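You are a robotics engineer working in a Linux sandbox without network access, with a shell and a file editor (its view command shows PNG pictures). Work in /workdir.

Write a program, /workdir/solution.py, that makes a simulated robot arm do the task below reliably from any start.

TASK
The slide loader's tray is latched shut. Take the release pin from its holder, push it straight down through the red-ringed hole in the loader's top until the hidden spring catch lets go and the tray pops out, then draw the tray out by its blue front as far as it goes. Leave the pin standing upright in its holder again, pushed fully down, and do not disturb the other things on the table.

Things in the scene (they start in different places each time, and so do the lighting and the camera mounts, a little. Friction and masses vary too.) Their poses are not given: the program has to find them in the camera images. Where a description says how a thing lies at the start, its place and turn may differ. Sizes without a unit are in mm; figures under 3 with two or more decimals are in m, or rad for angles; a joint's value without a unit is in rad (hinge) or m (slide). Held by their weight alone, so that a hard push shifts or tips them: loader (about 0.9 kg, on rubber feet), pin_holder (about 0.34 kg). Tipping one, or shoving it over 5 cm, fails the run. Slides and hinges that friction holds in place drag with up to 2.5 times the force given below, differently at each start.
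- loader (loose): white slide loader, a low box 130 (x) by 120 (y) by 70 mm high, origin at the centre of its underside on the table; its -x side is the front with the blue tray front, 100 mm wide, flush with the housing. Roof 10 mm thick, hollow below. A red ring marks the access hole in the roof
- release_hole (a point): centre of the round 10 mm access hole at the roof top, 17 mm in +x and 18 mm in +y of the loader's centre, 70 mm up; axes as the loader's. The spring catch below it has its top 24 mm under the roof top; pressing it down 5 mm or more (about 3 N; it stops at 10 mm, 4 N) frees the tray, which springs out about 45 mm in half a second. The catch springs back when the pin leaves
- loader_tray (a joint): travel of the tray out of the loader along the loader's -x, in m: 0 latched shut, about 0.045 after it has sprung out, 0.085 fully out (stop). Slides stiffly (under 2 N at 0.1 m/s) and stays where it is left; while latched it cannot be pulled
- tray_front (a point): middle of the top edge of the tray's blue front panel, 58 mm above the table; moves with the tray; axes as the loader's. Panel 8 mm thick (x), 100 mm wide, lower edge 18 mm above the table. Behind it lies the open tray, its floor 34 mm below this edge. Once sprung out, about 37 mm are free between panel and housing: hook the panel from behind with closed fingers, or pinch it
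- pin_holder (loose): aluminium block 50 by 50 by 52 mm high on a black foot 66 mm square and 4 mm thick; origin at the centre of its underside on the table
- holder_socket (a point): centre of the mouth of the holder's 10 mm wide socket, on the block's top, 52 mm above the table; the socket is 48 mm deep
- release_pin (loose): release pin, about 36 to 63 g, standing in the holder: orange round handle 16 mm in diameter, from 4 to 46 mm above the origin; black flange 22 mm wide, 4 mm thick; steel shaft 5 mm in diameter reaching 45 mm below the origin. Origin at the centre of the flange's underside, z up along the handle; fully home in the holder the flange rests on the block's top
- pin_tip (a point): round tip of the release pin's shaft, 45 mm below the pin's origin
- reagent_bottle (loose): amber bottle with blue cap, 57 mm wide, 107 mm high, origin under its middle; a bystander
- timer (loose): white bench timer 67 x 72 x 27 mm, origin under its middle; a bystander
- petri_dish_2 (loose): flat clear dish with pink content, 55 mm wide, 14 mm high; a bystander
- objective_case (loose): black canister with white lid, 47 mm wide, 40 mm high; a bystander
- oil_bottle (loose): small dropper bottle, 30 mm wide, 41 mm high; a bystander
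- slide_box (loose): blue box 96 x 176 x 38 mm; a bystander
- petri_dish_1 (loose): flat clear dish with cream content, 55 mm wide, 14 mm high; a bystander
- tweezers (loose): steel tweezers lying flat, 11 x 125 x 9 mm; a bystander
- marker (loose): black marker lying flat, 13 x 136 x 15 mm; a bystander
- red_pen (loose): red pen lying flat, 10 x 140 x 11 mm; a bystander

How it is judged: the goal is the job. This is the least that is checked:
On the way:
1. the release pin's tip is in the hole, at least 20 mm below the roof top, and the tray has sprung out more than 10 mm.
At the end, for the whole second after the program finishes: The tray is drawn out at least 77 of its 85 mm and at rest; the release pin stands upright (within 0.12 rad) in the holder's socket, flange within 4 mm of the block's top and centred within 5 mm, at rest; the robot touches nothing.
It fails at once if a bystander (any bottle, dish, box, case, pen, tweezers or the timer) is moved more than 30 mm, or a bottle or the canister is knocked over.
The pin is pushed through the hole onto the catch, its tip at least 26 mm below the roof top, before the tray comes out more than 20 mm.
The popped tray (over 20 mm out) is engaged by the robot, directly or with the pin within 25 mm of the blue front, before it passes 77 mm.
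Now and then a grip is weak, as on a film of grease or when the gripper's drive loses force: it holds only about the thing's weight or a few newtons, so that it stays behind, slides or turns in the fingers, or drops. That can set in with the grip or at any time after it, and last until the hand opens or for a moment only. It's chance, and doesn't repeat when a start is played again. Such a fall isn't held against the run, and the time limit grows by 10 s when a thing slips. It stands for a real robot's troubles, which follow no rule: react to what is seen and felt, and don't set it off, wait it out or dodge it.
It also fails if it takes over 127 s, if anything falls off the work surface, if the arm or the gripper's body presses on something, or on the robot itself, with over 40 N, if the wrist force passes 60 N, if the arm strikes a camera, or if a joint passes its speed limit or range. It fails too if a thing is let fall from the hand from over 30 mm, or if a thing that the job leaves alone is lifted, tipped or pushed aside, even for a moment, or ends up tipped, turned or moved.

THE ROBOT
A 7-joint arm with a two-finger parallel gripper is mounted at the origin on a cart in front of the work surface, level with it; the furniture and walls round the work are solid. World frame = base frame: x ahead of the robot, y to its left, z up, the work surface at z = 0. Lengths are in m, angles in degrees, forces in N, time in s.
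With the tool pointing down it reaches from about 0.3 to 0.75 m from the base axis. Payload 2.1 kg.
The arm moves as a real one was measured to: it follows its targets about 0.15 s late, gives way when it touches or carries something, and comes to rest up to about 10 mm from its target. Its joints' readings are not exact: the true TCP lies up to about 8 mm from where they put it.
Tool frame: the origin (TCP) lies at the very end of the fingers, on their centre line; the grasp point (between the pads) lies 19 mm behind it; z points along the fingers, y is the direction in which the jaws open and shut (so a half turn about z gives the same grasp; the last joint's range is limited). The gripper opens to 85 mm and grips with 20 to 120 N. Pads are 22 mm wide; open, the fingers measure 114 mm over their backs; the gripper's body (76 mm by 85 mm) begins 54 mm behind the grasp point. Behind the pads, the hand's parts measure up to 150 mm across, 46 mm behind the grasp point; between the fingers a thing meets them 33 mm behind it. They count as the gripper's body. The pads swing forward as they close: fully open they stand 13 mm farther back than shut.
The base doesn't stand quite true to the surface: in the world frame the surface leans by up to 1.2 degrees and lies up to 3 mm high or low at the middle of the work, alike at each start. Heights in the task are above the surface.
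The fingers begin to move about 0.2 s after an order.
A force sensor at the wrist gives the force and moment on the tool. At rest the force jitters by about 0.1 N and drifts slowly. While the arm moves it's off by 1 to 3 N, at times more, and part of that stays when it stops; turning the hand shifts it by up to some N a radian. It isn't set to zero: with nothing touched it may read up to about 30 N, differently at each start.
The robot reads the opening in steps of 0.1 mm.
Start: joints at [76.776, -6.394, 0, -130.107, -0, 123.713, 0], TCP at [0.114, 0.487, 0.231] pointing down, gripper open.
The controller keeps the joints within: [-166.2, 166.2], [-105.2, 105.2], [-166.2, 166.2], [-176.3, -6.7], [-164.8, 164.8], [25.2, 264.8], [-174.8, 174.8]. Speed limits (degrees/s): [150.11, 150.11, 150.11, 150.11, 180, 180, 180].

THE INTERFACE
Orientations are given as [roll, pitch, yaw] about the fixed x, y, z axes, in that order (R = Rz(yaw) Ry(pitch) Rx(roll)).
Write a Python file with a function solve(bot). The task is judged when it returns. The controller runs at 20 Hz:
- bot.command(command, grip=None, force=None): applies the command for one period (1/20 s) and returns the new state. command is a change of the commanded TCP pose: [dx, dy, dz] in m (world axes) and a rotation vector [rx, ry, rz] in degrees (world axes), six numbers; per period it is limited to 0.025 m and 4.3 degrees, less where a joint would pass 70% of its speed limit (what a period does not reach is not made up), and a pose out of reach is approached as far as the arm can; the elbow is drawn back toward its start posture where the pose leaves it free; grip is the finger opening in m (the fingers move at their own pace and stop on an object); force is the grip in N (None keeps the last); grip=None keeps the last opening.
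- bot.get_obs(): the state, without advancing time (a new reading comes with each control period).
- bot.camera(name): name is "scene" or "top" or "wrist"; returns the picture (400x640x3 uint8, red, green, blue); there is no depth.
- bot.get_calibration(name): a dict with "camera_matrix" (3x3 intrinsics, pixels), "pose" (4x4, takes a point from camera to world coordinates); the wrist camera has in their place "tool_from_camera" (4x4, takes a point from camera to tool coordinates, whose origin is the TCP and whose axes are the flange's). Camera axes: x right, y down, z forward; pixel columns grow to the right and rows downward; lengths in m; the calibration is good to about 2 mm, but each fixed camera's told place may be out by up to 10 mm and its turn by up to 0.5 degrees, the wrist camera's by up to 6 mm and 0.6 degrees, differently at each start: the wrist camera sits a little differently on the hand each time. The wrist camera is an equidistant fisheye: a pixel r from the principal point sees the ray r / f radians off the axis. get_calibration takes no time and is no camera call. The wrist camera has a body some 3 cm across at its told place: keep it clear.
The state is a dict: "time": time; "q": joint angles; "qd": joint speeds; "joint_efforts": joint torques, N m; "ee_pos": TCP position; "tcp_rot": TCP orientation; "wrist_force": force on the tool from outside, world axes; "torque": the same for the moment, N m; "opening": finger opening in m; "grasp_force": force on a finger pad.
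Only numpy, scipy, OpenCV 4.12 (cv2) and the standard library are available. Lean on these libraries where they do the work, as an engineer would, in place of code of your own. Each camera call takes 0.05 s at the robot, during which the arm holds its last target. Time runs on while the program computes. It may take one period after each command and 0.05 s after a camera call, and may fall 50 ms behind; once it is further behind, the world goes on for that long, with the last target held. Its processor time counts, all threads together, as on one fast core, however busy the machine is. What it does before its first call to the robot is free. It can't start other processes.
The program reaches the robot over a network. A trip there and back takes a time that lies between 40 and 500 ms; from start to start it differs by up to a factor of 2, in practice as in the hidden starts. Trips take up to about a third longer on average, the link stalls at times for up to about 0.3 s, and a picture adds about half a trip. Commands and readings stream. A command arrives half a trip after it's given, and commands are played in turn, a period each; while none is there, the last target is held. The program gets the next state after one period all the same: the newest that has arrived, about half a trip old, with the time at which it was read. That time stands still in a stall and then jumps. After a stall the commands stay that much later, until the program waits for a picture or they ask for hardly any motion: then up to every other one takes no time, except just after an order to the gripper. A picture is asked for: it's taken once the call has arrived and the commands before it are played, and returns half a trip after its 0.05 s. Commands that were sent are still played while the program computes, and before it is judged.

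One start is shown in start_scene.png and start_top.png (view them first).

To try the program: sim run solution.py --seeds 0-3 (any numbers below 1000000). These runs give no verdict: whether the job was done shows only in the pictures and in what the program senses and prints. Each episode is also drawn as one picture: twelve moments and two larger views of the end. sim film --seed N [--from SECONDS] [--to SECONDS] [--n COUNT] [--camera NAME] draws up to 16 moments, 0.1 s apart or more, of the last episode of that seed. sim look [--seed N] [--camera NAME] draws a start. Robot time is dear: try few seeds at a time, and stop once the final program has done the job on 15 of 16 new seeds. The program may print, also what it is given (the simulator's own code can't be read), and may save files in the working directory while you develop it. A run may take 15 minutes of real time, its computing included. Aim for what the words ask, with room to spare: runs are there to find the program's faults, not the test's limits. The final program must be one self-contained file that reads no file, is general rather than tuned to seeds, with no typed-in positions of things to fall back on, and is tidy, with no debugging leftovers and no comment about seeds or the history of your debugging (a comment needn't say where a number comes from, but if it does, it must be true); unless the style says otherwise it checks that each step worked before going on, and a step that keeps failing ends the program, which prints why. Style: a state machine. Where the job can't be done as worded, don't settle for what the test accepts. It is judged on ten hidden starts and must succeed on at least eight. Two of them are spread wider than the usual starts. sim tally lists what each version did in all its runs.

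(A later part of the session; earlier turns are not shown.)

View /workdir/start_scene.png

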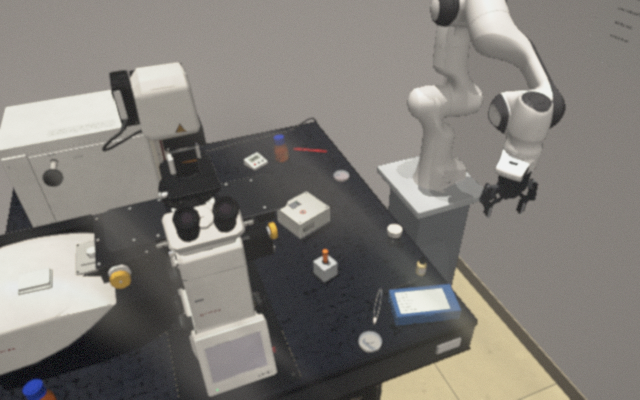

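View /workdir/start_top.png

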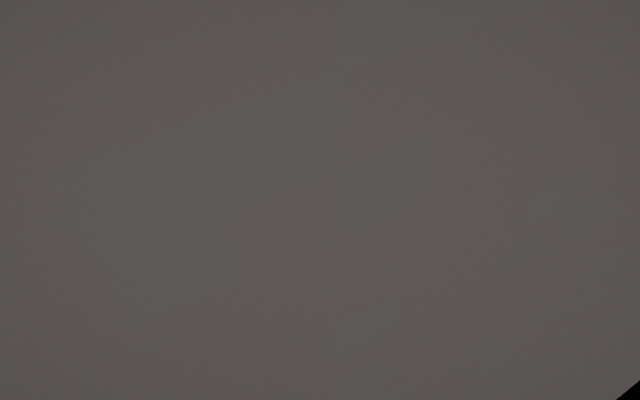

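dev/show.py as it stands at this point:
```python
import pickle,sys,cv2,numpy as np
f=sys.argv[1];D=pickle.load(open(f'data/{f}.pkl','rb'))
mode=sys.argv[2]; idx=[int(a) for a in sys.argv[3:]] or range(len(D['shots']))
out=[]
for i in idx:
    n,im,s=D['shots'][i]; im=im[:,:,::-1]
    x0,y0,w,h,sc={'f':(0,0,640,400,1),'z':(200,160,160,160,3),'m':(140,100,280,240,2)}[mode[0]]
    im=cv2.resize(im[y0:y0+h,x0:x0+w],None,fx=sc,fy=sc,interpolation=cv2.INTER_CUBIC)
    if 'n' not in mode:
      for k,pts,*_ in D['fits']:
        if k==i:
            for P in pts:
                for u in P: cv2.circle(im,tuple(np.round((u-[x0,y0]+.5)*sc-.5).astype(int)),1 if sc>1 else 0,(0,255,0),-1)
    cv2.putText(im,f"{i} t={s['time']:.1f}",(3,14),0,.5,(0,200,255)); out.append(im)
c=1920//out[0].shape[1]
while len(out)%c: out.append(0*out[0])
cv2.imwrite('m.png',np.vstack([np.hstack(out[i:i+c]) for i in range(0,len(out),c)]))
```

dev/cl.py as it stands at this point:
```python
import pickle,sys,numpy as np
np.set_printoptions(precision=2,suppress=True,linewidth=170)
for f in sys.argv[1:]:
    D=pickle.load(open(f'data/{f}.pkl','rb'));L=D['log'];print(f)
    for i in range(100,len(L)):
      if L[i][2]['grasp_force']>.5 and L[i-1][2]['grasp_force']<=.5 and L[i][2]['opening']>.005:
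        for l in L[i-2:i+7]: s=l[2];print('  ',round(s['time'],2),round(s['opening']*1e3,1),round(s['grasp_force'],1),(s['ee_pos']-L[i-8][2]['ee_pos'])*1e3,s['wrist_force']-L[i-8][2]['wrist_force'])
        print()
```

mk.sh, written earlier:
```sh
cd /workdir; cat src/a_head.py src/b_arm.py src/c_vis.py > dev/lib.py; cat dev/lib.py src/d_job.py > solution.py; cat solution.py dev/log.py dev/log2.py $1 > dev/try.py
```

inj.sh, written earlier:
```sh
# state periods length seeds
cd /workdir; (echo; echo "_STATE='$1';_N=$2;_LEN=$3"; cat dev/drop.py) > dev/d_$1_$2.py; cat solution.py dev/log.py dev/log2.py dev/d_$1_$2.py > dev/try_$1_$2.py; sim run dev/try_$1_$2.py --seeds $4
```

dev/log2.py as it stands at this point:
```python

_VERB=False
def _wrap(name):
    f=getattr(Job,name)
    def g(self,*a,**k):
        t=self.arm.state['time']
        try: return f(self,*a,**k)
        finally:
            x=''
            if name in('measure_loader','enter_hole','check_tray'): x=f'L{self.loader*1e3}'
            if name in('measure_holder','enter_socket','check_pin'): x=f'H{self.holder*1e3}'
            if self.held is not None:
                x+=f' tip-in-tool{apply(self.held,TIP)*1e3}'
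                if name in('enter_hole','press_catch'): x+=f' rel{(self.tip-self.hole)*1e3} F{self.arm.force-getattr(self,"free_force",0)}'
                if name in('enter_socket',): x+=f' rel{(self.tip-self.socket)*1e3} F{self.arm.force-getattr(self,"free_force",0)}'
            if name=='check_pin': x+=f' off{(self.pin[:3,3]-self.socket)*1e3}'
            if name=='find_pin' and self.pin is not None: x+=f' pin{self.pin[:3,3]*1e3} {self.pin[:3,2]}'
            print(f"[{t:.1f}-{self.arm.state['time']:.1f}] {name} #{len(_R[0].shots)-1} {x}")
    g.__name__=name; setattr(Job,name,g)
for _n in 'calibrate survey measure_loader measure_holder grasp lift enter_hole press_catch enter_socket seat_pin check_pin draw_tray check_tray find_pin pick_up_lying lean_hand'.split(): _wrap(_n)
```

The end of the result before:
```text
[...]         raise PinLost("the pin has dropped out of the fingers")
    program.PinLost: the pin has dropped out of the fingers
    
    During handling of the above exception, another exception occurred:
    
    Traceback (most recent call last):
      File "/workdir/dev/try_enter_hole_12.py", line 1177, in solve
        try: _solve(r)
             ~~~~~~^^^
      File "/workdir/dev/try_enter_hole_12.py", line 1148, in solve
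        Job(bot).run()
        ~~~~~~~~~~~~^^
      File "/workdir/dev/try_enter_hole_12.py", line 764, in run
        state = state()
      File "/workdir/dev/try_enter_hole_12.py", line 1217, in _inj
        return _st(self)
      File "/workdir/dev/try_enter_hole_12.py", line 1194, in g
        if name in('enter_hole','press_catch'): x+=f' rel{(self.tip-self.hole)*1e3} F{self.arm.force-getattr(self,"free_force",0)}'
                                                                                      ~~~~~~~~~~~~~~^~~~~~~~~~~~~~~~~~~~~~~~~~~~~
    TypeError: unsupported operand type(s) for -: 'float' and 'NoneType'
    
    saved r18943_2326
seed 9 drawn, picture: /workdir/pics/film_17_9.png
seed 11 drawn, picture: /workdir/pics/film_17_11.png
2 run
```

```bash
cd /workdir; sed -i 's/getattr(self,"free_force",0)/(0 if self.free_force is None else self.free_force)/g' dev/log2.py; python3 dev/show.py r18949_2325 f 2 8 10; mv m.png a.png; python3 dev/show.py r18943_2326 f 2 8 10;python3 -c "
import cv2,numpy as np,pickle
cv2.imwrite('m.png',np.vstack([cv2.imread('a.png'),cv2.imread('m.png')]))
print([(round(l[2]['time'],1),round(l[2]['grasp_force'])) for l in pickle.load(open('data/r18949_2325.pkl','rb'))['log'] if 21.5<l[2]['time']<26.5 and l[2]['grasp_force']<55])"; sim film --seed 11 --from 26.2 --to 30.5 --n 12
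```

View /workdir/m.png

```text
[(21.5, 0), (21.6, 0), (21.6, 10), (21.7, 37), (22.7, 18), (22.7, 8), (22.8, 5)]
picture: /workdir/pics/part_0_11.png
```

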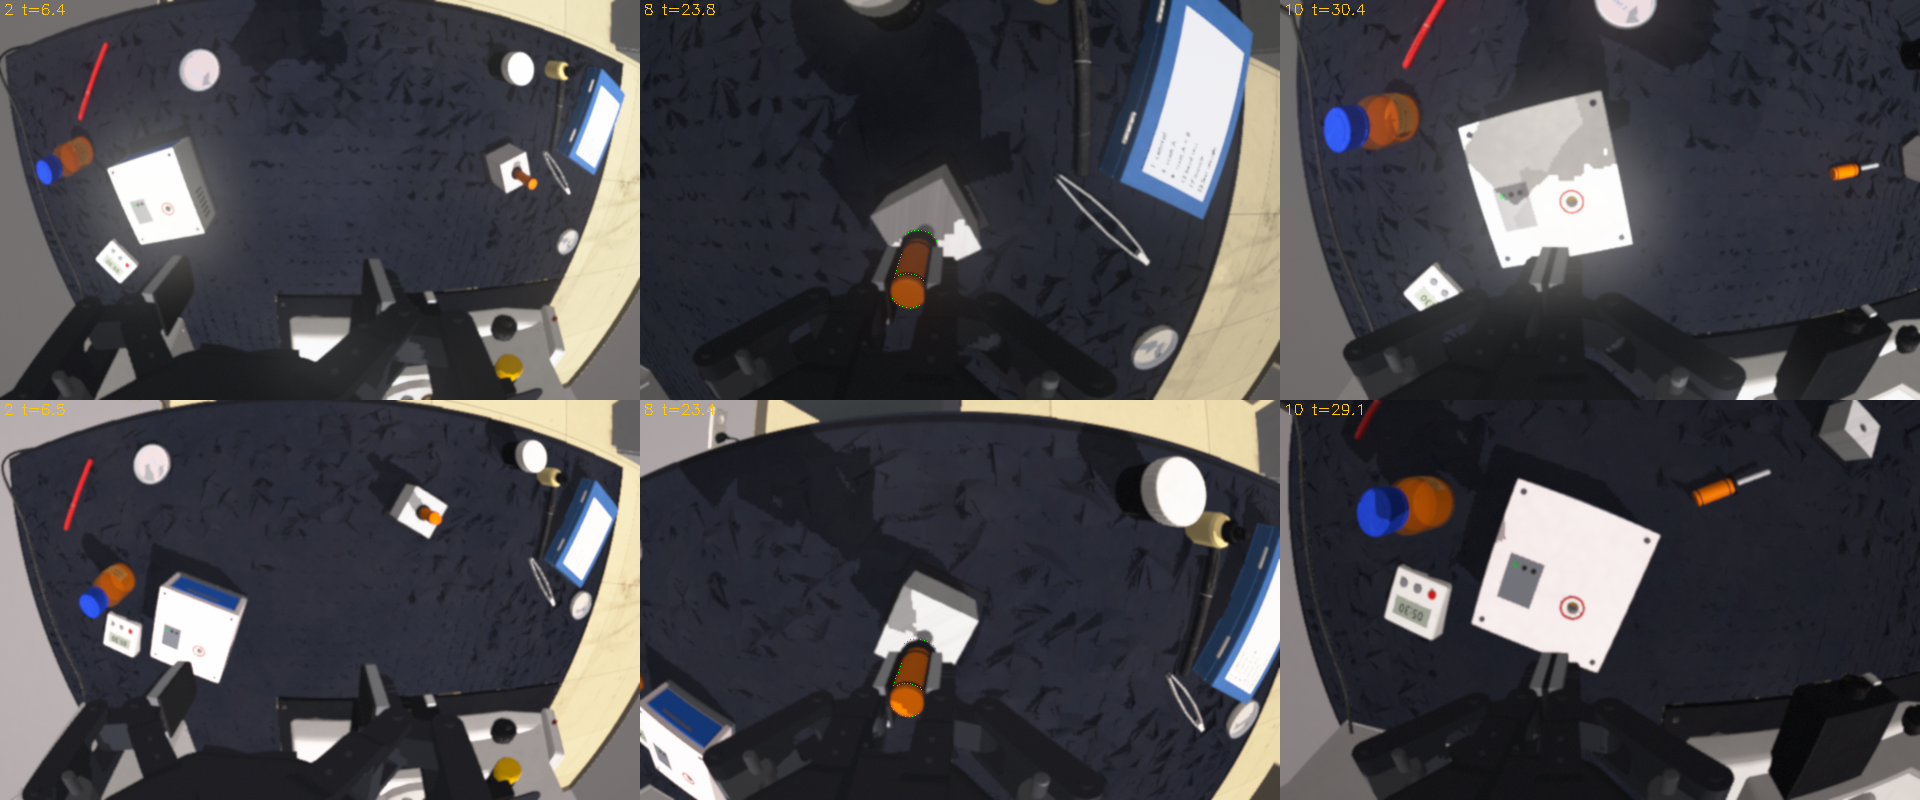

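```bash
cd /workdir; sh mk.sh; sh inj.sh enter_hole 12 8 9,11
```

```text
seed 9: ran (78.58 s, 0.51 s of it while the program computed)
  peaks (forces smoothed over 0.04 s; joint_speed as a share of its limit): {'wrist_N': 3.48, 'joint_speed': 0.44}
  printed:
    [0.0-2.2] calibrate #1 
    [2.2-6.4] survey #2 
    [6.4-12.1] measure_loader #4 L[ 527.69 -210.44    4.06  215.38]
    [12.1-17.3] measure_holder #6 H[484.91 332.29   4.74 494.27]
    [17.3-21.1] grasp #7  tip-in-tool[ 0.04  0.   53.55]
    [21.1-25.2] lift #9  tip-in-tool[ 0.07  0.6  52.93]
       INJECTED DROP 25.775
    [25.2-29.3] enter_hole #10 L[ 527.69 -210.44    4.06  215.38] tip-in-tool[ 0.07  0.6  52.93] rel[-0.3   0.13 41.1 ] F[-4.76 -3.4  -5.55]
    enter_hole: the pin has dropped out of the fingers
    [29.3-37.4] find_pin #13  pin[511.67 103.34  20.08] [ 0.11 -0.97 -0.24]
    [37.4-44.5] pick_up_lying #14 
    pick_up_lying: the grip is weak
    [44.5-53.6] find_pin #17  pin[510.03 100.71  26.93] [ 0.17 -0.87 -0.46]
    [53.6-60.7] pick_up_lying #18 
    pick_up_lying: the grip is weak
    [60.7-70.0] find_pin #21  pin[510.14 103.65  15.33] [ 0.19 -0.98 -0.08]
    [70.0-76.9] pick_up_lying #22 
    pick_up_lying: the grip is weak
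    Giving up: pick_up_lying failed 3 times.
    saved r19284_2425
seed 11: ran (93.38 s, 0.53 s of it while the program computed)
  peaks (forces smoothed over 0.04 s; joint_speed as a share of its limit): {'wrist_N': 8.21, 'joint_speed': 0.5}
  printed:
    [0.0-2.3] calibrate #1 
    [2.3-6.5] survey #2 
    [6.5-11.9] measure_loader #4 L[ 583.71 -163.64    4.72 -386.16]
    [11.9-16.9] measure_holder #6 H[ 402.58  162.41    3.09 -453.8 ]
    [16.9-21.6] grasp #7  tip-in-tool[-0.36  0.   55.24]
    [21.6-25.8] lift #9  tip-in-tool[ 0.08  0.31 54.99]
       INJECTED DROP 26.325
    [25.8-29.1] enter_hole #10 L[ 583.71 -163.64    4.72 -386.16] tip-in-tool[ 0.08  0.31 54.99] rel[ 0.84 -0.91 39.65] F[-6.41  4.04 -4.24]
    enter_hole: the pin has dropped out of the fingers
    [29.1-36.5] find_pin #13  pin[493.84   6.3   15.01] [ 0.41 -0.9  -0.12]
    [36.5-43.3] pick_up_lying #14  tip-in-tool[-70.54   0.   -13.15]
    The pin has shifted 5 mm in the fingers.
    [43.3-61.2] lean_hand #16  tip-in-tool[-53.39   0.34  44.35]
    [61.2-73.2] enter_socket #20 H[ 396.88  157.7     4.12 -447.76] tip-in-tool[-53.49   0.97  44.29] rel[ 3.2   0.72 -2.48] F[-1.2  -0.63  6.72]
    enter_socket: the pin's tip does not go in
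    [73.2-82.7] enter_socket #24 H[ 396.73  156.89    4.62 -449.78] tip-in-tool[-53.47   1.01  44.36] rel[ 3.16  2.55 -2.91] F[-1.14 -0.76  6.54]
    enter_socket: the pin's tip does not go in
    [82.7-91.8] enter_socket #28 H[ 396.7   156.77    4.71 -450.19] tip-in-tool[-53.5    0.99  44.38] rel[ 2.29 -2.43 -3.11] F[-1.21 -0.58  6.79]
    enter_socket: the pin's tip does not go in
    Giving up: enter_socket failed 3 times.
    saved r19335_2428
seed 9 drawn, picture: /workdir/pics/film_19_9.png
seed 11 drawn, picture: /workdir/pics/film_19_11.png
2 run
```

```bash
cd /workdir; python3 dev/show.py r19284_2425 m 12 13 14 16 17 18; mv m.png a.png; python3 dev/show.py r19335_2428 m 13 14 15 16 17 18 19 20 23; python3 -c "
import cv2,numpy as np,pickle
np.set_printoptions(precision=2,suppress=True,linewidth=170)
cv2.imwrite('m0.png',cv2.imread('a.png'))
for f in ('r19284_2425','r19335_2428'):
  D=pickle.load(open(f'data/{f}.pkl','rb'))
  for k in D['fits']:
    if 11<=k[0]<=24: print(k[0],k[2]*1e3,k[3],D['shots'][k[0]][2]['ee_pos']*1e3,D['shots'][k[0]][2]['q'].round())
"; python3 dev/cl.py r19284_2425 | tail -42
```

View /workdir/m0.png

View /workdir/m.png

View /workdir/pics/film_19_11.png

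```text
13 [   0.08   -3.69    1.17 -243.66   21.28] [1.  0.7 0.  0.  0.  0. ] [535.91 119.59 159.93] [   7.    7.    6. -125.   -1.  132.   13.]
13 [   0.1     0.36   -0.41 -266.   -110.72] [1.   1.   1.   0.67 1.   0.  ] [535.91 119.59 159.93] [   7.    7.    6. -125.   -1.  132.   13.]
14 [-1.02  1.02  0.04] [0.88 0.4  1.   0.08] [512.9   78.18  46.17] [   9.   16.   -1. -134.    1.  149.   92.]
17 [   0.     -2.64    0.55 -282.42   -7.41] [1. 1. 1. 0. 0. 0.] [536.64  34.89 159.53] [   6.    5.   -2. -127.    0.  132.    3.]
17 [  0.41  -0.92   1.   -53.14   8.16] [1.   1.   0.42 0.67 1.   0.8 ] [536.64  34.89 159.53] [   6.    5.   -2. -127.    0.  132.    3.]
18 [-0.29 -1.62  0.01] [0.5  0.8  0.08 0.17] [513.07  77.83  47.45] [  10.   16.   -1. -134.    1.  149.   86.]
21 [ 0.11  2.39 -1.22 58.41  1.39] [1.  0.2 1.  0.  0.  0. ] [536.47  36.68 159.48] [   6.    5.   -2. -127.    0.  132.    4.]
21 [ 1.08 -2.67  0.01 71.69 34.29] [1.   1.   1.   0.58 1.   1.  ] [536.47  36.68 159.48] [   6.    5.   -2. -127.    0.  132.    4.]
22 [-1.17  1.74  0.1 ] [1.   1.   1.   0.58] [513.51  78.31  45.69] [  10.   16.   -1. -134.    1.  149.   86.]
13 [  -1.31    3.46   -2.36 -347.84 -113.05] [1. 0. 1. 0. 0. 0.] [524.91  24.7  159.62] [  -1.    4.    4. -130.   -1.  133.    3.]
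13 [   1.55   -1.94    1.16 -303.56 -285.07] [1.  1.  1.  0.5 1.  1. ] [524.91  24.7  159.62] [  -1.    4.    4. -130.   -1.  133.    3.]
14 [-0.7   0.3   0.07] [1.   1.   1.   0.33] [502.69 -16.36  44.53] [  -1.   14.   -1. -137.    0.  151.   63.]
15 [-0.17 -0.15 -0.59  2.64 -3.86] [0.78 1.   1.   0.83] [ 560.61 -130.31  134.58] [ -19.   15.    4. -118.    8.  131. -110.]
16 [ 0.   -0.14  2.24 -5.71  1.72] [0.22 0.   1.   0.67 0.38 0.  ] [ 562.3  -133.57  105.34] [  17.   22.  -16. -120.  -50.  127.  -50.]
16 [ 1.57  0.34  1.07 -9.75 95.84] [0.67 1.   1.   0.67 0.31 0.  ] [ 562.3  -133.57  105.34] [  17.   22.  -16. -120.  -50.  127.  -50.]
17 [ 0.11  0.21 -0.06 -1.    0.  ] [0.67 1.   1.   0.67] [403.85 162.02 184.18] [  -7.   -8.    5. -149.   62.  118. -135.]
17 [ 396.48  158.76    3.28 -450.08] [0.97 1.  ] [403.85 162.02 184.18] [  -7.   -8.    5. -149.   62.  118. -135.]
17 [ 396.46  158.73    3.3  -449.2 ] [0.97 1.  ] [403.85 162.02 184.18] [  -7.   -8.    5. -149.   62.  118. -135.]
18 [  0.08   0.03  -0.13 -10.9    1.6 ] [0.67 1.   1.   0.67 0.44 0.  ] [396.37 157.68 146.08] [  -5.   -3.    2. -150.   64.  120. -141.]
18 [  0.33   0.03  -0.5   -5.2  109.84] [0.67 1.   0.38 0.67 0.38 0.8 ] [396.37 157.68 146.08] [  -5.   -3.    2. -150.   64.  120. -141.]
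18 [ 396.57  157.89    4.03 -448.46] [0.93 0.85] [396.37 157.68 146.08] [  -5.   -3.    2. -150.   64.  120. -141.]
18 [ 396.65  157.81    4.03 -447.66] [0.93 0.9 ] [396.37 157.68 146.08] [  -5.   -3.    2. -150.   64.  120. -141.]
19 [ 0.08  0.13  0.01 -1.08  0.07] [0.67 1.   1.   0.67] [398.2  156.4  131.28] [  -4.   -0.    1. -149.   64.  121. -142.]
19 [ 396.68  157.69    4.14 -448.11] [0.92 0.6 ] [398.2  156.4  131.28] [  -4.   -0.    1. -149.   64.  121. -142.]
19 [ 396.88  157.7     4.12 -447.76] [0.92 0.6 ] [398.2  156.4  131.28] [  -4.   -0.    1. -149.   64.  121. -142.]
20 [ 0.04  0.16  0.08 -0.81  1.67] [0.67 1.   1.   0.5 ] [399.9  157.25 123.09] [  -4.    1.    1. -149.   66.  122. -144.]
21 [ 0.07  0.1  -0.01 -1.42 -0.05] [0.67 1.   1.   0.67] [400.   155.68 186.06] [  -3.   -8.   -2. -150.   61.  117. -135.]
22 [ 0.09  0.14  0.02 -0.95 -0.03] [0.67 1.   1.   0.67] [397.31 155.18 184.4 ] [  -2.   -8.   -3. -150.   60.  117. -134.]
22 [ 396.15  157.59    4.04 -447.13] [0.95 1.  ] [397.31 155.18 184.4 ] [  -2.   -8.   -3. -150.   60.  117. -134.]
22 [ 396.15  157.6     4.04 -447.15] [0.95 1.  ] [397.31 155.18 184.4 ] [  -2.   -8.   -3. -150.   60.  117. -134.]
23 [ 0.1   0.14  0.03 -0.87  0.08] [0.67 1.   1.   0.67] [395.55 155.1  130.75] [  -0.   -1.   -3. -150.   65.  121. -142.]
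23 [ 396.48  156.81    4.66 -448.74] [0.87 0.71] [395.55 155.1  130.75] [  -0.   -1.   -3. -150.   65.  121. -142.]
23 [ 396.73  156.89    4.62 -449.78] [0.89 0.65] [395.55 155.1  130.75] [  -0.   -1.   -3. -150.   65.  121. -142.]
24 [ 0.06  0.14  0.05 -1.05  0.89] [0.67 1.   1.   0.5 ] [399.64 158.13 123.18] [  -1.    1.   -1. -149.   66.  121. -144.]
r19284_2425
   20.61 18.0 0.0 [-0.01  0.09 -0.07] [0.03 0.09 0.  ]
   20.66 16.8 0.0 [-0.04  0.16 -0.08] [-0.09  0.03  0.12]
   20.71 15.7 9.8 [-0.02  0.19 -0.06] [-0.29 -0.09  1.02]
   20.76 15.0 36.9 [ 0.06  0.19 -0.06] [-0.17 -0.13  1.49]
   20.8 14.5 58.4 [0.19 0.27 0.02] [0.15 0.26 0.68]
   20.85 14.5 58.4 [0.26 0.33 0.08] [0.01 0.08 1.15]
   20.86 14.5 58.4 [0.25 0.33 0.05] [-0.23 -0.03  2.04]
   20.86 14.5 58.4 [0.25 0.33 0.05] [-0.23 -0.03  2.04]
   21.0 14.5 58.4 [0.24 0.32 0.01] [-0.42 -0.27  2.58]

   43.93 18.2 0.0 [-0.03 -0.08 -0.04] [ 0.   -0.04  0.11]
   43.98 17.0 0.0 [-0.02 -0.1  -0.02] [-0.04  0.01 -0.  ]
   44.03 15.8 2.8 [ 0.   -0.08 -0.03] [0.07 0.03 0.14]
   44.08 14.9 21.3 [ 0.01 -0.11 -0.01] [-0.4  -0.1   1.34]
   44.13 13.6 52.4 [ 0.09 -0.06  0.04] [-1.62 -0.47  4.68]
   44.18 13.3 58.8 [ 0.35 -0.04  0.17] [-0.28 -0.21  0.74]
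   44.23 13.3 58.9 [ 0.4  -0.04  0.21] [-0.32 -0.07  0.82]
   44.27 13.3 58.7 [ 0.44 -0.02  0.22] [-0.28 -0.13  1.09]
   44.32 14.9 20.1 [ 0.45 -0.03  0.22] [ 0.17 -0.1  -0.63]

   60.01 19.4 0.0 [-0.04 -0.   -0.03] [0.02 0.03 0.  ]
   60.06 18.2 0.0 [-0.03 -0.04 -0.03] [ 0.06  0.02 -0.13]
   60.11 17.0 0.9 [-0.01 -0.02 -0.01] [0.07 0.02 0.13]
   60.16 15.8 5.8 [-0.05 -0.03 -0.03] [-0.09  0.03  0.3 ]
   60.21 14.9 20.8 [ 0.06 -0.02  0.04] [-0.26 -0.08  1.14]
   60.26 13.6 50.0 [ 0.13 -0.01  0.06] [-1.01 -0.3   3.86]
   60.31 13.2 59.0 [0.4  0.01 0.21] [-0.15 -0.19  0.91]
   60.36 13.2 58.6 [0.46 0.01 0.26] [-0.33 -0.21  3.19]
   60.41 13.2 58.7 [0.76 0.07 0.43] [-0.21  0.26  1.19]

   76.28 19.0 0.0 [0.02 0.01 0.01] [ 0.15 -0.04 -0.06]
   76.34 17.0 0.0 [ 0.03 -0.03  0.02] [ 0.08 -0.08 -0.14]
   76.39 15.8 2.1 [ 0.04 -0.02  0.03] [ 0.13  0.01 -0.04]
   76.43 15.2 16.2 [ 0.07 -0.01  0.04] [-0.36 -0.23  1.15]
   76.49 13.7 53.0 [ 0.07 -0.    0.05] [-1.46 -0.56  4.56]
   76.53 13.4 58.8 [0.33 0.06 0.19] [-0.4  -0.23  1.67]
   76.58 13.4 58.7 [0.4  0.04 0.22] [-0.13 -0.23  0.76]
   76.62 13.4 58.7 [0.38 0.08 0.22] [-0.13 -0.18  0.68]
   76.69 13.4 58.7 [0.41 0.04 0.27] [-0.15 -0.24  0.71]
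```

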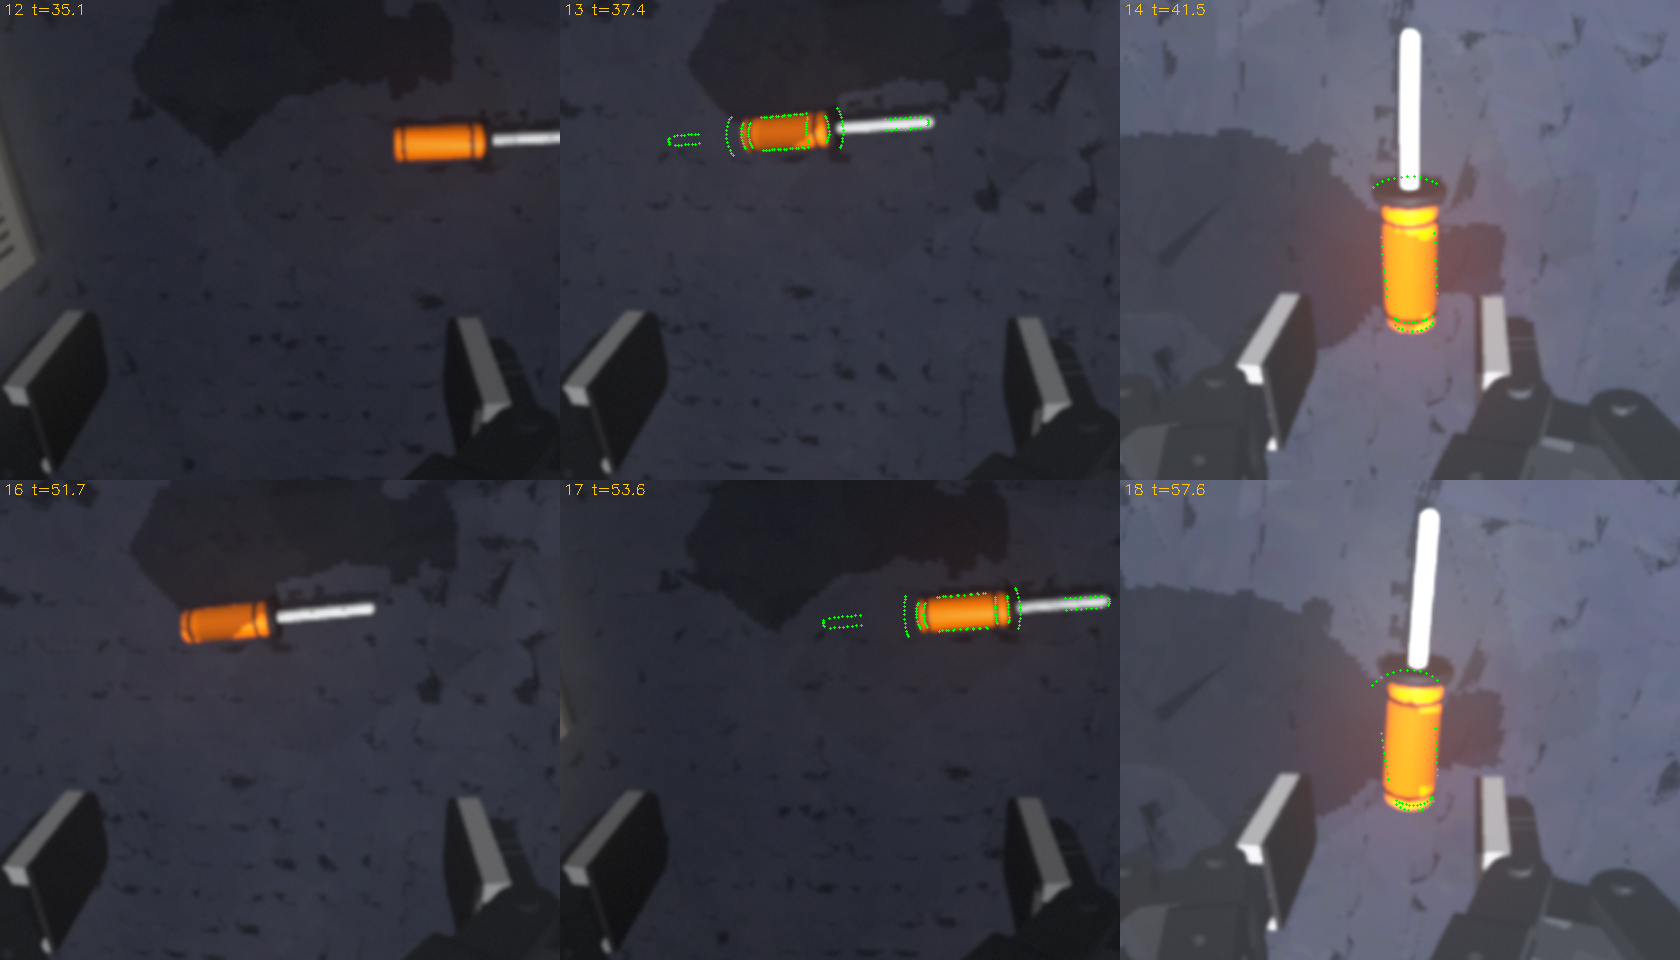

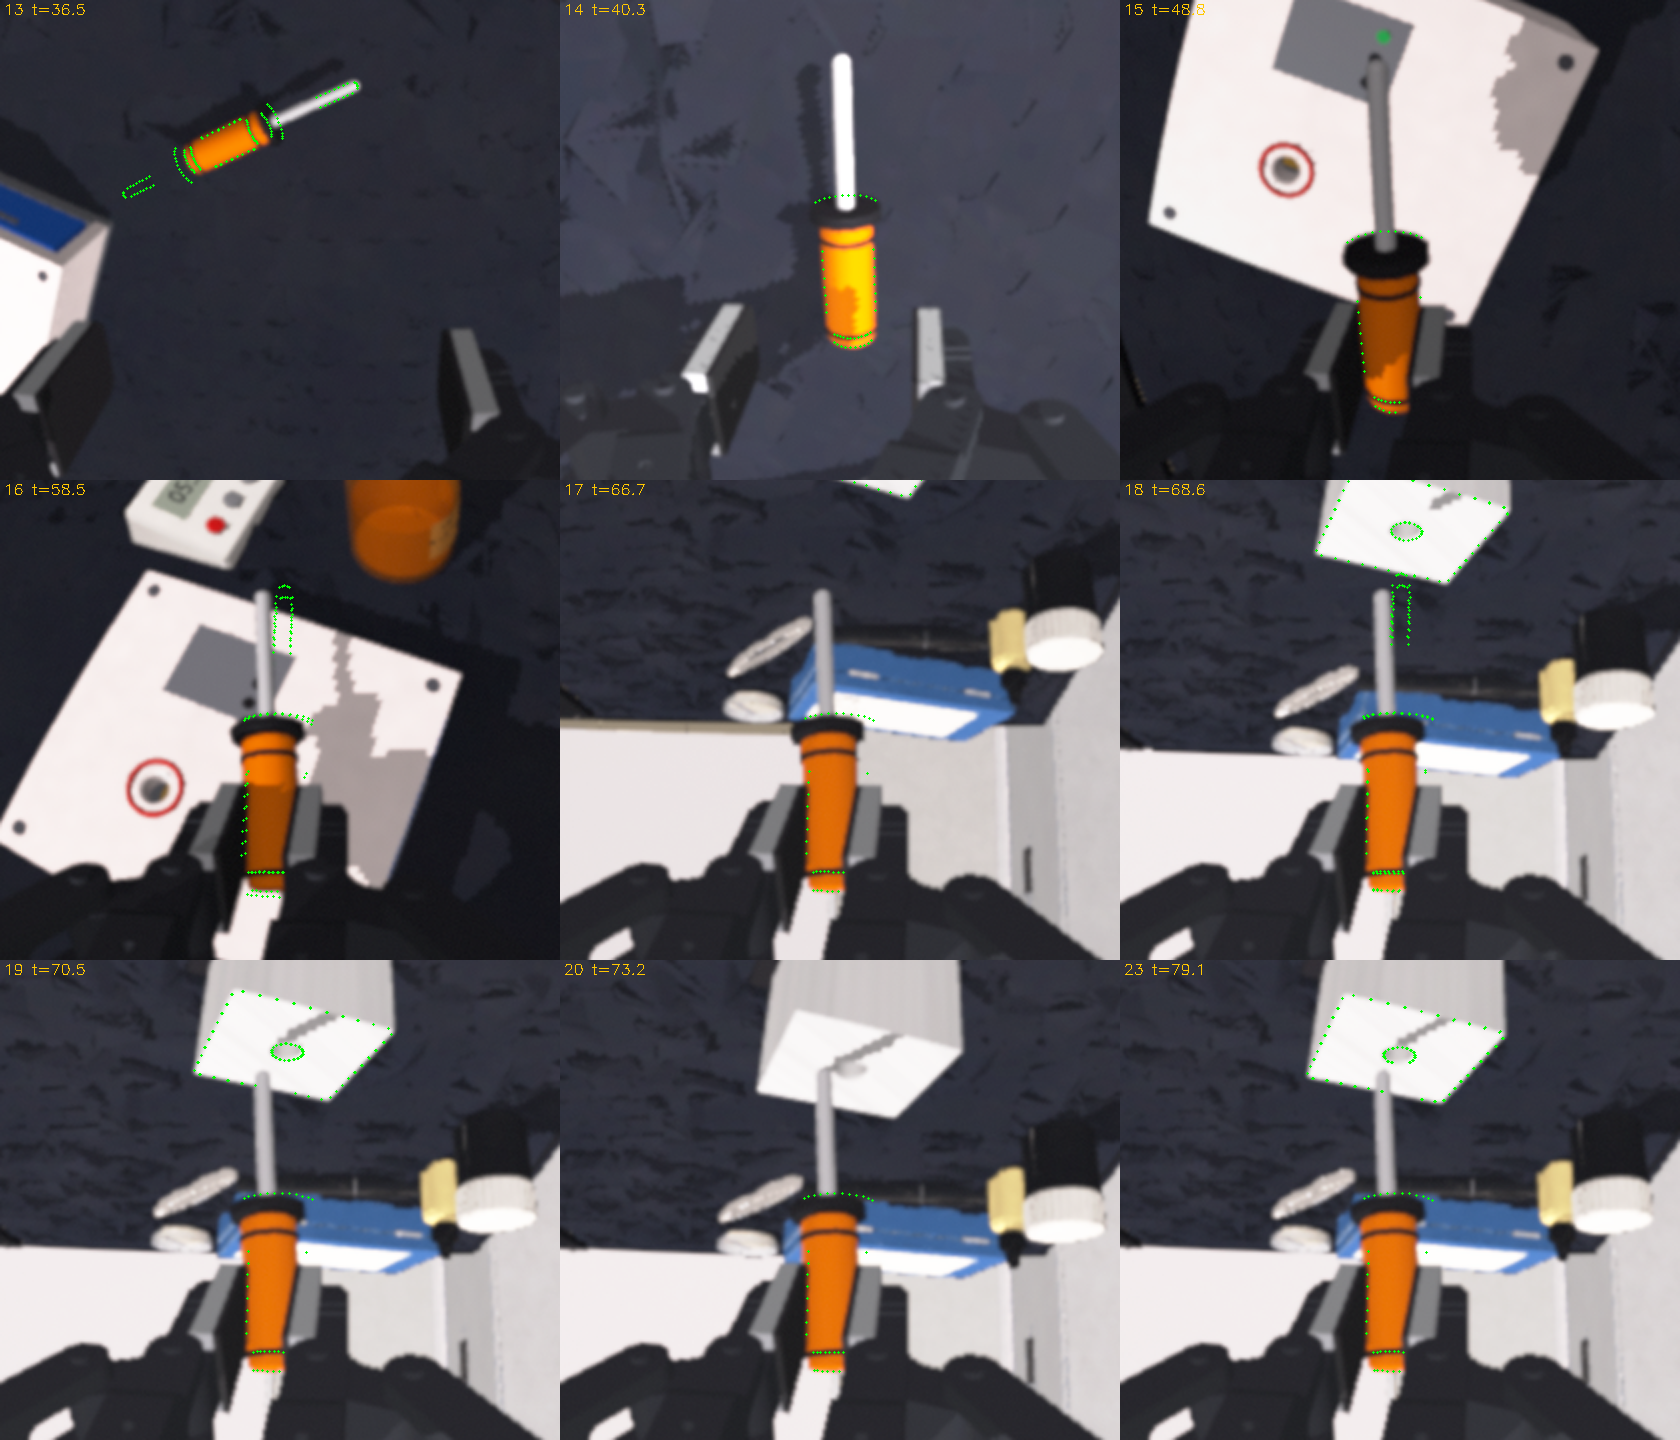

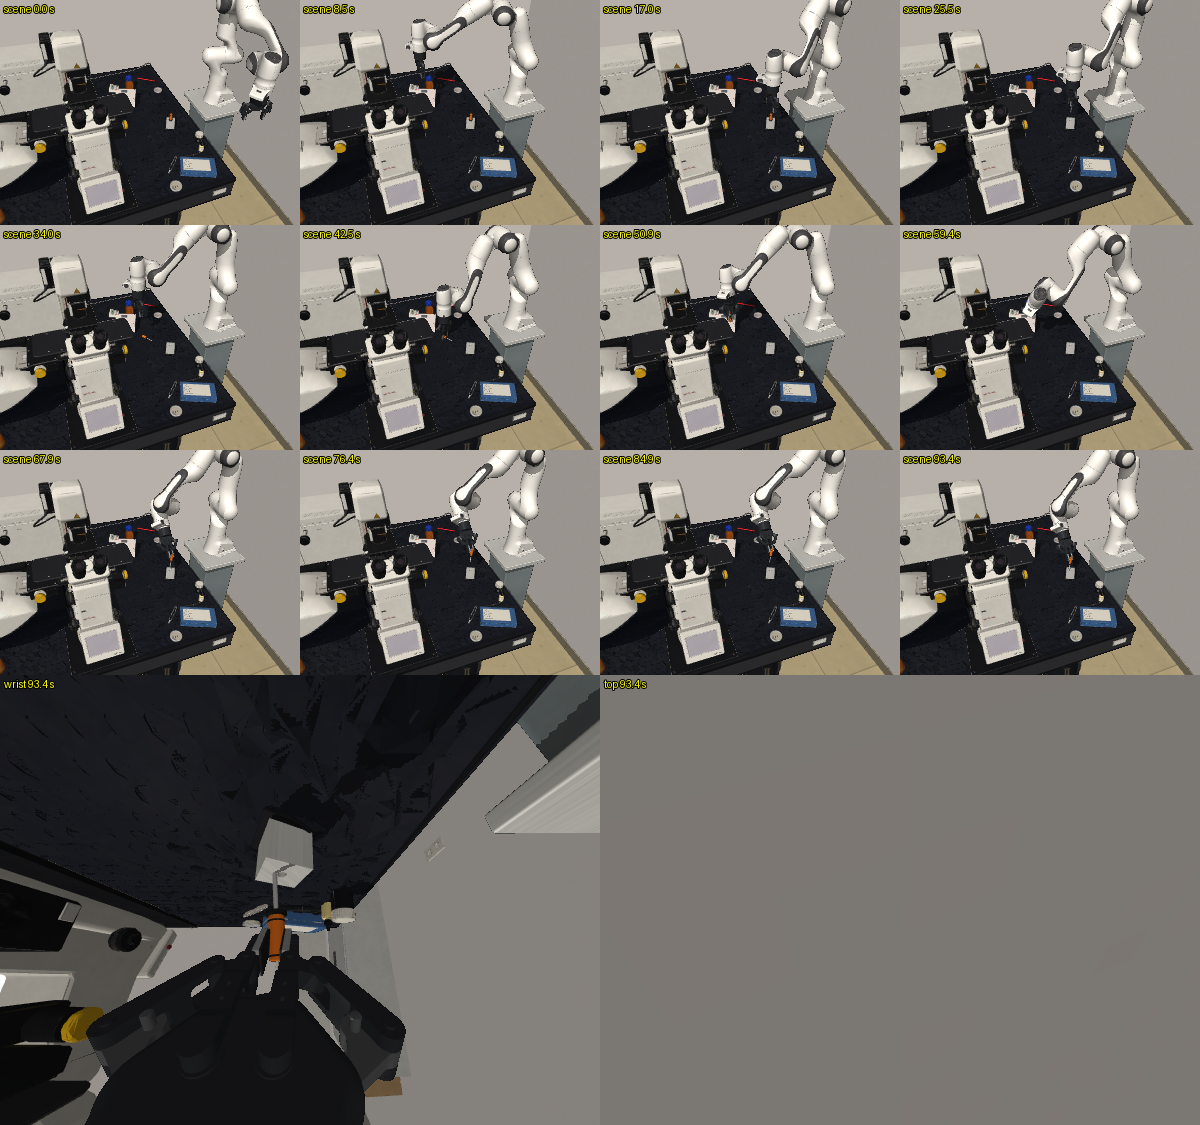

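```bash
cd /workdir; cat > dev/t8.py <<'E'
import pickle,sys; sys.path.insert(0,'dev')
from lib import *
np.set_printoptions(precision=2,suppress=True,linewidth=190)
D=pickle.load(open('data/r19284_2425.pkl','rb'));L=D['log']
for a,b in((44.2,45.4),(60.3,61.6),(76.6,77)): print([(round(l[2]['opening']*1e3,1),round(l[2]['grasp_force'],1)) for l in L if a<l[2]['time']<b])
for n in ('r19335_2428','r18508_2080','r18502_2078'):
    D=pickle.load(open(f'data/{n}.pkl','rb'));L=D['log'];out=[];dur=[]
    T=np.array([l[2]['time'] for l in L])
    for _,_,s in D['shots'][2:]: dur.append(s['time']-T[T<s['time']][-1])
    trip=(np.median(dur)-.05)/1.5
    for _,_,s in D['shots'][2:]:
        i=np.searchsorted(T,s['time'])-1;j=i
        while norm(L[j][0])<1e-7: j-=1
        t0=T[j]+trip
        out.append([1e3*norm(np.array([np.interp(t0+d,T[j:i+1],[l[2]['ee_pos'][k] for l in L[j:i+1]]) for k in range(3)])-s['ee_pos']) for d in (.2,.3,.4,.5)]+[T[i]-T[j]])
    print(n,'trip',trip);print(np.array(out).T)
E
python3 dev/t8.py
```

```text
[(13.3, 58.9), (13.3, 58.7), (14.9, 20.1), (15.7, 4.0), (15.8, 1.5), (15.8, 1.5), (15.8, 1.5), (15.8, 1.5), (15.8, 1.5), (15.8, 1.5), (15.8, 1.5), (15.8, 1.6), (15.8, 1.7), (15.8, 1.7), (15.8, 1.7), (15.8, 1.7), (15.8, 1.7), (16.4, 0.0), (24.2, 0.0), (27.9, 0.0), (35.4, 0.0), (41.9, 0.0), (42.0, 0.0), (42.0, 0.0)]
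[(13.2, 59.0), (13.2, 58.6), (13.2, 58.7), (14.9, 19.6), (15.7, 4.8), (15.8, 2.7), (15.8, 2.7), (15.8, 2.7), (15.8, 2.7), (15.8, 2.7), (15.8, 2.7), (15.8, 2.7), (15.8, 2.7), (15.8, 2.7), (15.8, 2.7), (15.8, 2.7), (15.8, 2.7), (15.8, 2.7), (15.8, 2.7), (15.8, 2.7), (16.2, 0.0), (26.6, 0.0), (35.2, 0.0), (41.5, 0.0), (41.9, 0.0), (42.0, 0.0)]
[(13.4, 58.7), (13.4, 58.7), (15.4, 10.1), (15.6, 6.1), (15.7, 4.6), (15.7, 4.6), (15.7, 4.6)]
r19335_2428 trip 0.33886666666666726
[[2.51 7.92 3.19 2.1  2.13 0.48 1.17 0.48 2.96 5.24 2.88 2.44 0.91 0.57 1.05 2.89 2.92 2.68 0.2  1.69 0.74 2.04 0.14 2.68 0.35 2.03 0.09]
 [1.44 5.04 1.48 0.92 1.66 0.15 0.49 0.13 1.1  1.71 0.73 1.58 0.12 0.08 0.9  3.23 2.13 1.51 0.08 0.81 0.22 0.62 0.08 1.84 0.15 0.62 0.06]
 [0.99 4.05 0.58 0.67 1.13 0.09 0.12 0.11 0.65 0.21 0.67 1.08 0.06 0.06 0.19 2.34 0.6  0.55 0.03 0.55 0.41 0.01 0.08 1.38 0.09 0.04 0.06]
 [1.02 3.95 0.47 1.17 0.49 0.09 0.08 0.12 0.56 0.14 0.46 0.94 0.05 0.06 0.01 1.02 0.16 0.06 0.03 0.41 0.35 0.02 0.08 1.04 0.09 0.05 0.06]
 [1.25 1.58 0.9  0.97 1.07 0.8  0.82 0.75 0.84 0.89 0.85 0.9  0.79 0.73 0.89 1.05 0.96 0.95 0.7  0.85 0.81 0.86 0.65 1.35 0.76 0.83 0.71]]
r18508_2080 trip 0.2555333333333328
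[[5.34 4.01 2.71 1.48 2.19 0.48 0.83 0.44 2.12 0.95 0.36 0.61 0.71 0.72 1.59 2.06 0.39 0.02 2.36 1.89 1.27]
 [2.16 2.89 0.64 0.75 1.16 0.18 0.38 0.05 1.73 0.31 0.17 0.16 0.22 0.15 1.45 0.58 0.1  0.05 1.61 0.79 0.38]
 [3.28 2.54 0.06 0.32 0.73 0.12 0.08 0.05 1.37 0.17 0.12 0.04 0.06 0.03 1.37 0.2  0.05 0.05 0.58 0.11 0.41]
 [2.25 2.25 0.09 0.25 0.68 0.12 0.09 0.05 1.22 0.08 0.12 0.04 0.03 0.06 1.19 0.09 0.05 0.05 0.04 0.1  0.12]
 [1.5  1.55 0.75 0.79 0.72 0.65 0.75 0.66 1.36 0.71 0.65 0.67 0.7  0.7  1.05 0.8  0.65 0.59 0.85 0.79 1.84]]
r18502_2078 trip 0.3
[[2.43 8.23 1.91 1.24 3.67 0.51 1.22 0.5  3.48 1.02 0.87 0.37 0.46 0.8  1.87 0.46 0.41 0.01 1.47 2.43 1.52]
 [1.34 5.48 0.41 3.11 1.55 0.21 0.66 0.14 3.38 0.54 0.59 0.1  0.2  0.23 0.78 0.16 0.13 0.02 0.56 1.2  0.39]
 [0.84 4.49 0.21 1.86 0.4  0.1  0.2  0.04 2.46 0.34 0.5  0.09 0.12 0.1  0.26 0.14 0.06 0.02 0.22 0.21 0.53]
 [0.91 4.55 0.23 0.52 0.35 0.09 0.12 0.04 1.75 0.23 0.45 0.09 0.08 0.06 0.17 0.14 0.06 0.02 0.09 0.32 0.23]
 [1.19 2.27 0.84 1.16 0.85 0.77 0.82 0.71 1.11 0.81 0.75 0.67 0.75 0.76 0.96 0.7  0.7  0.63 0.86 0.9  1.96]]
```

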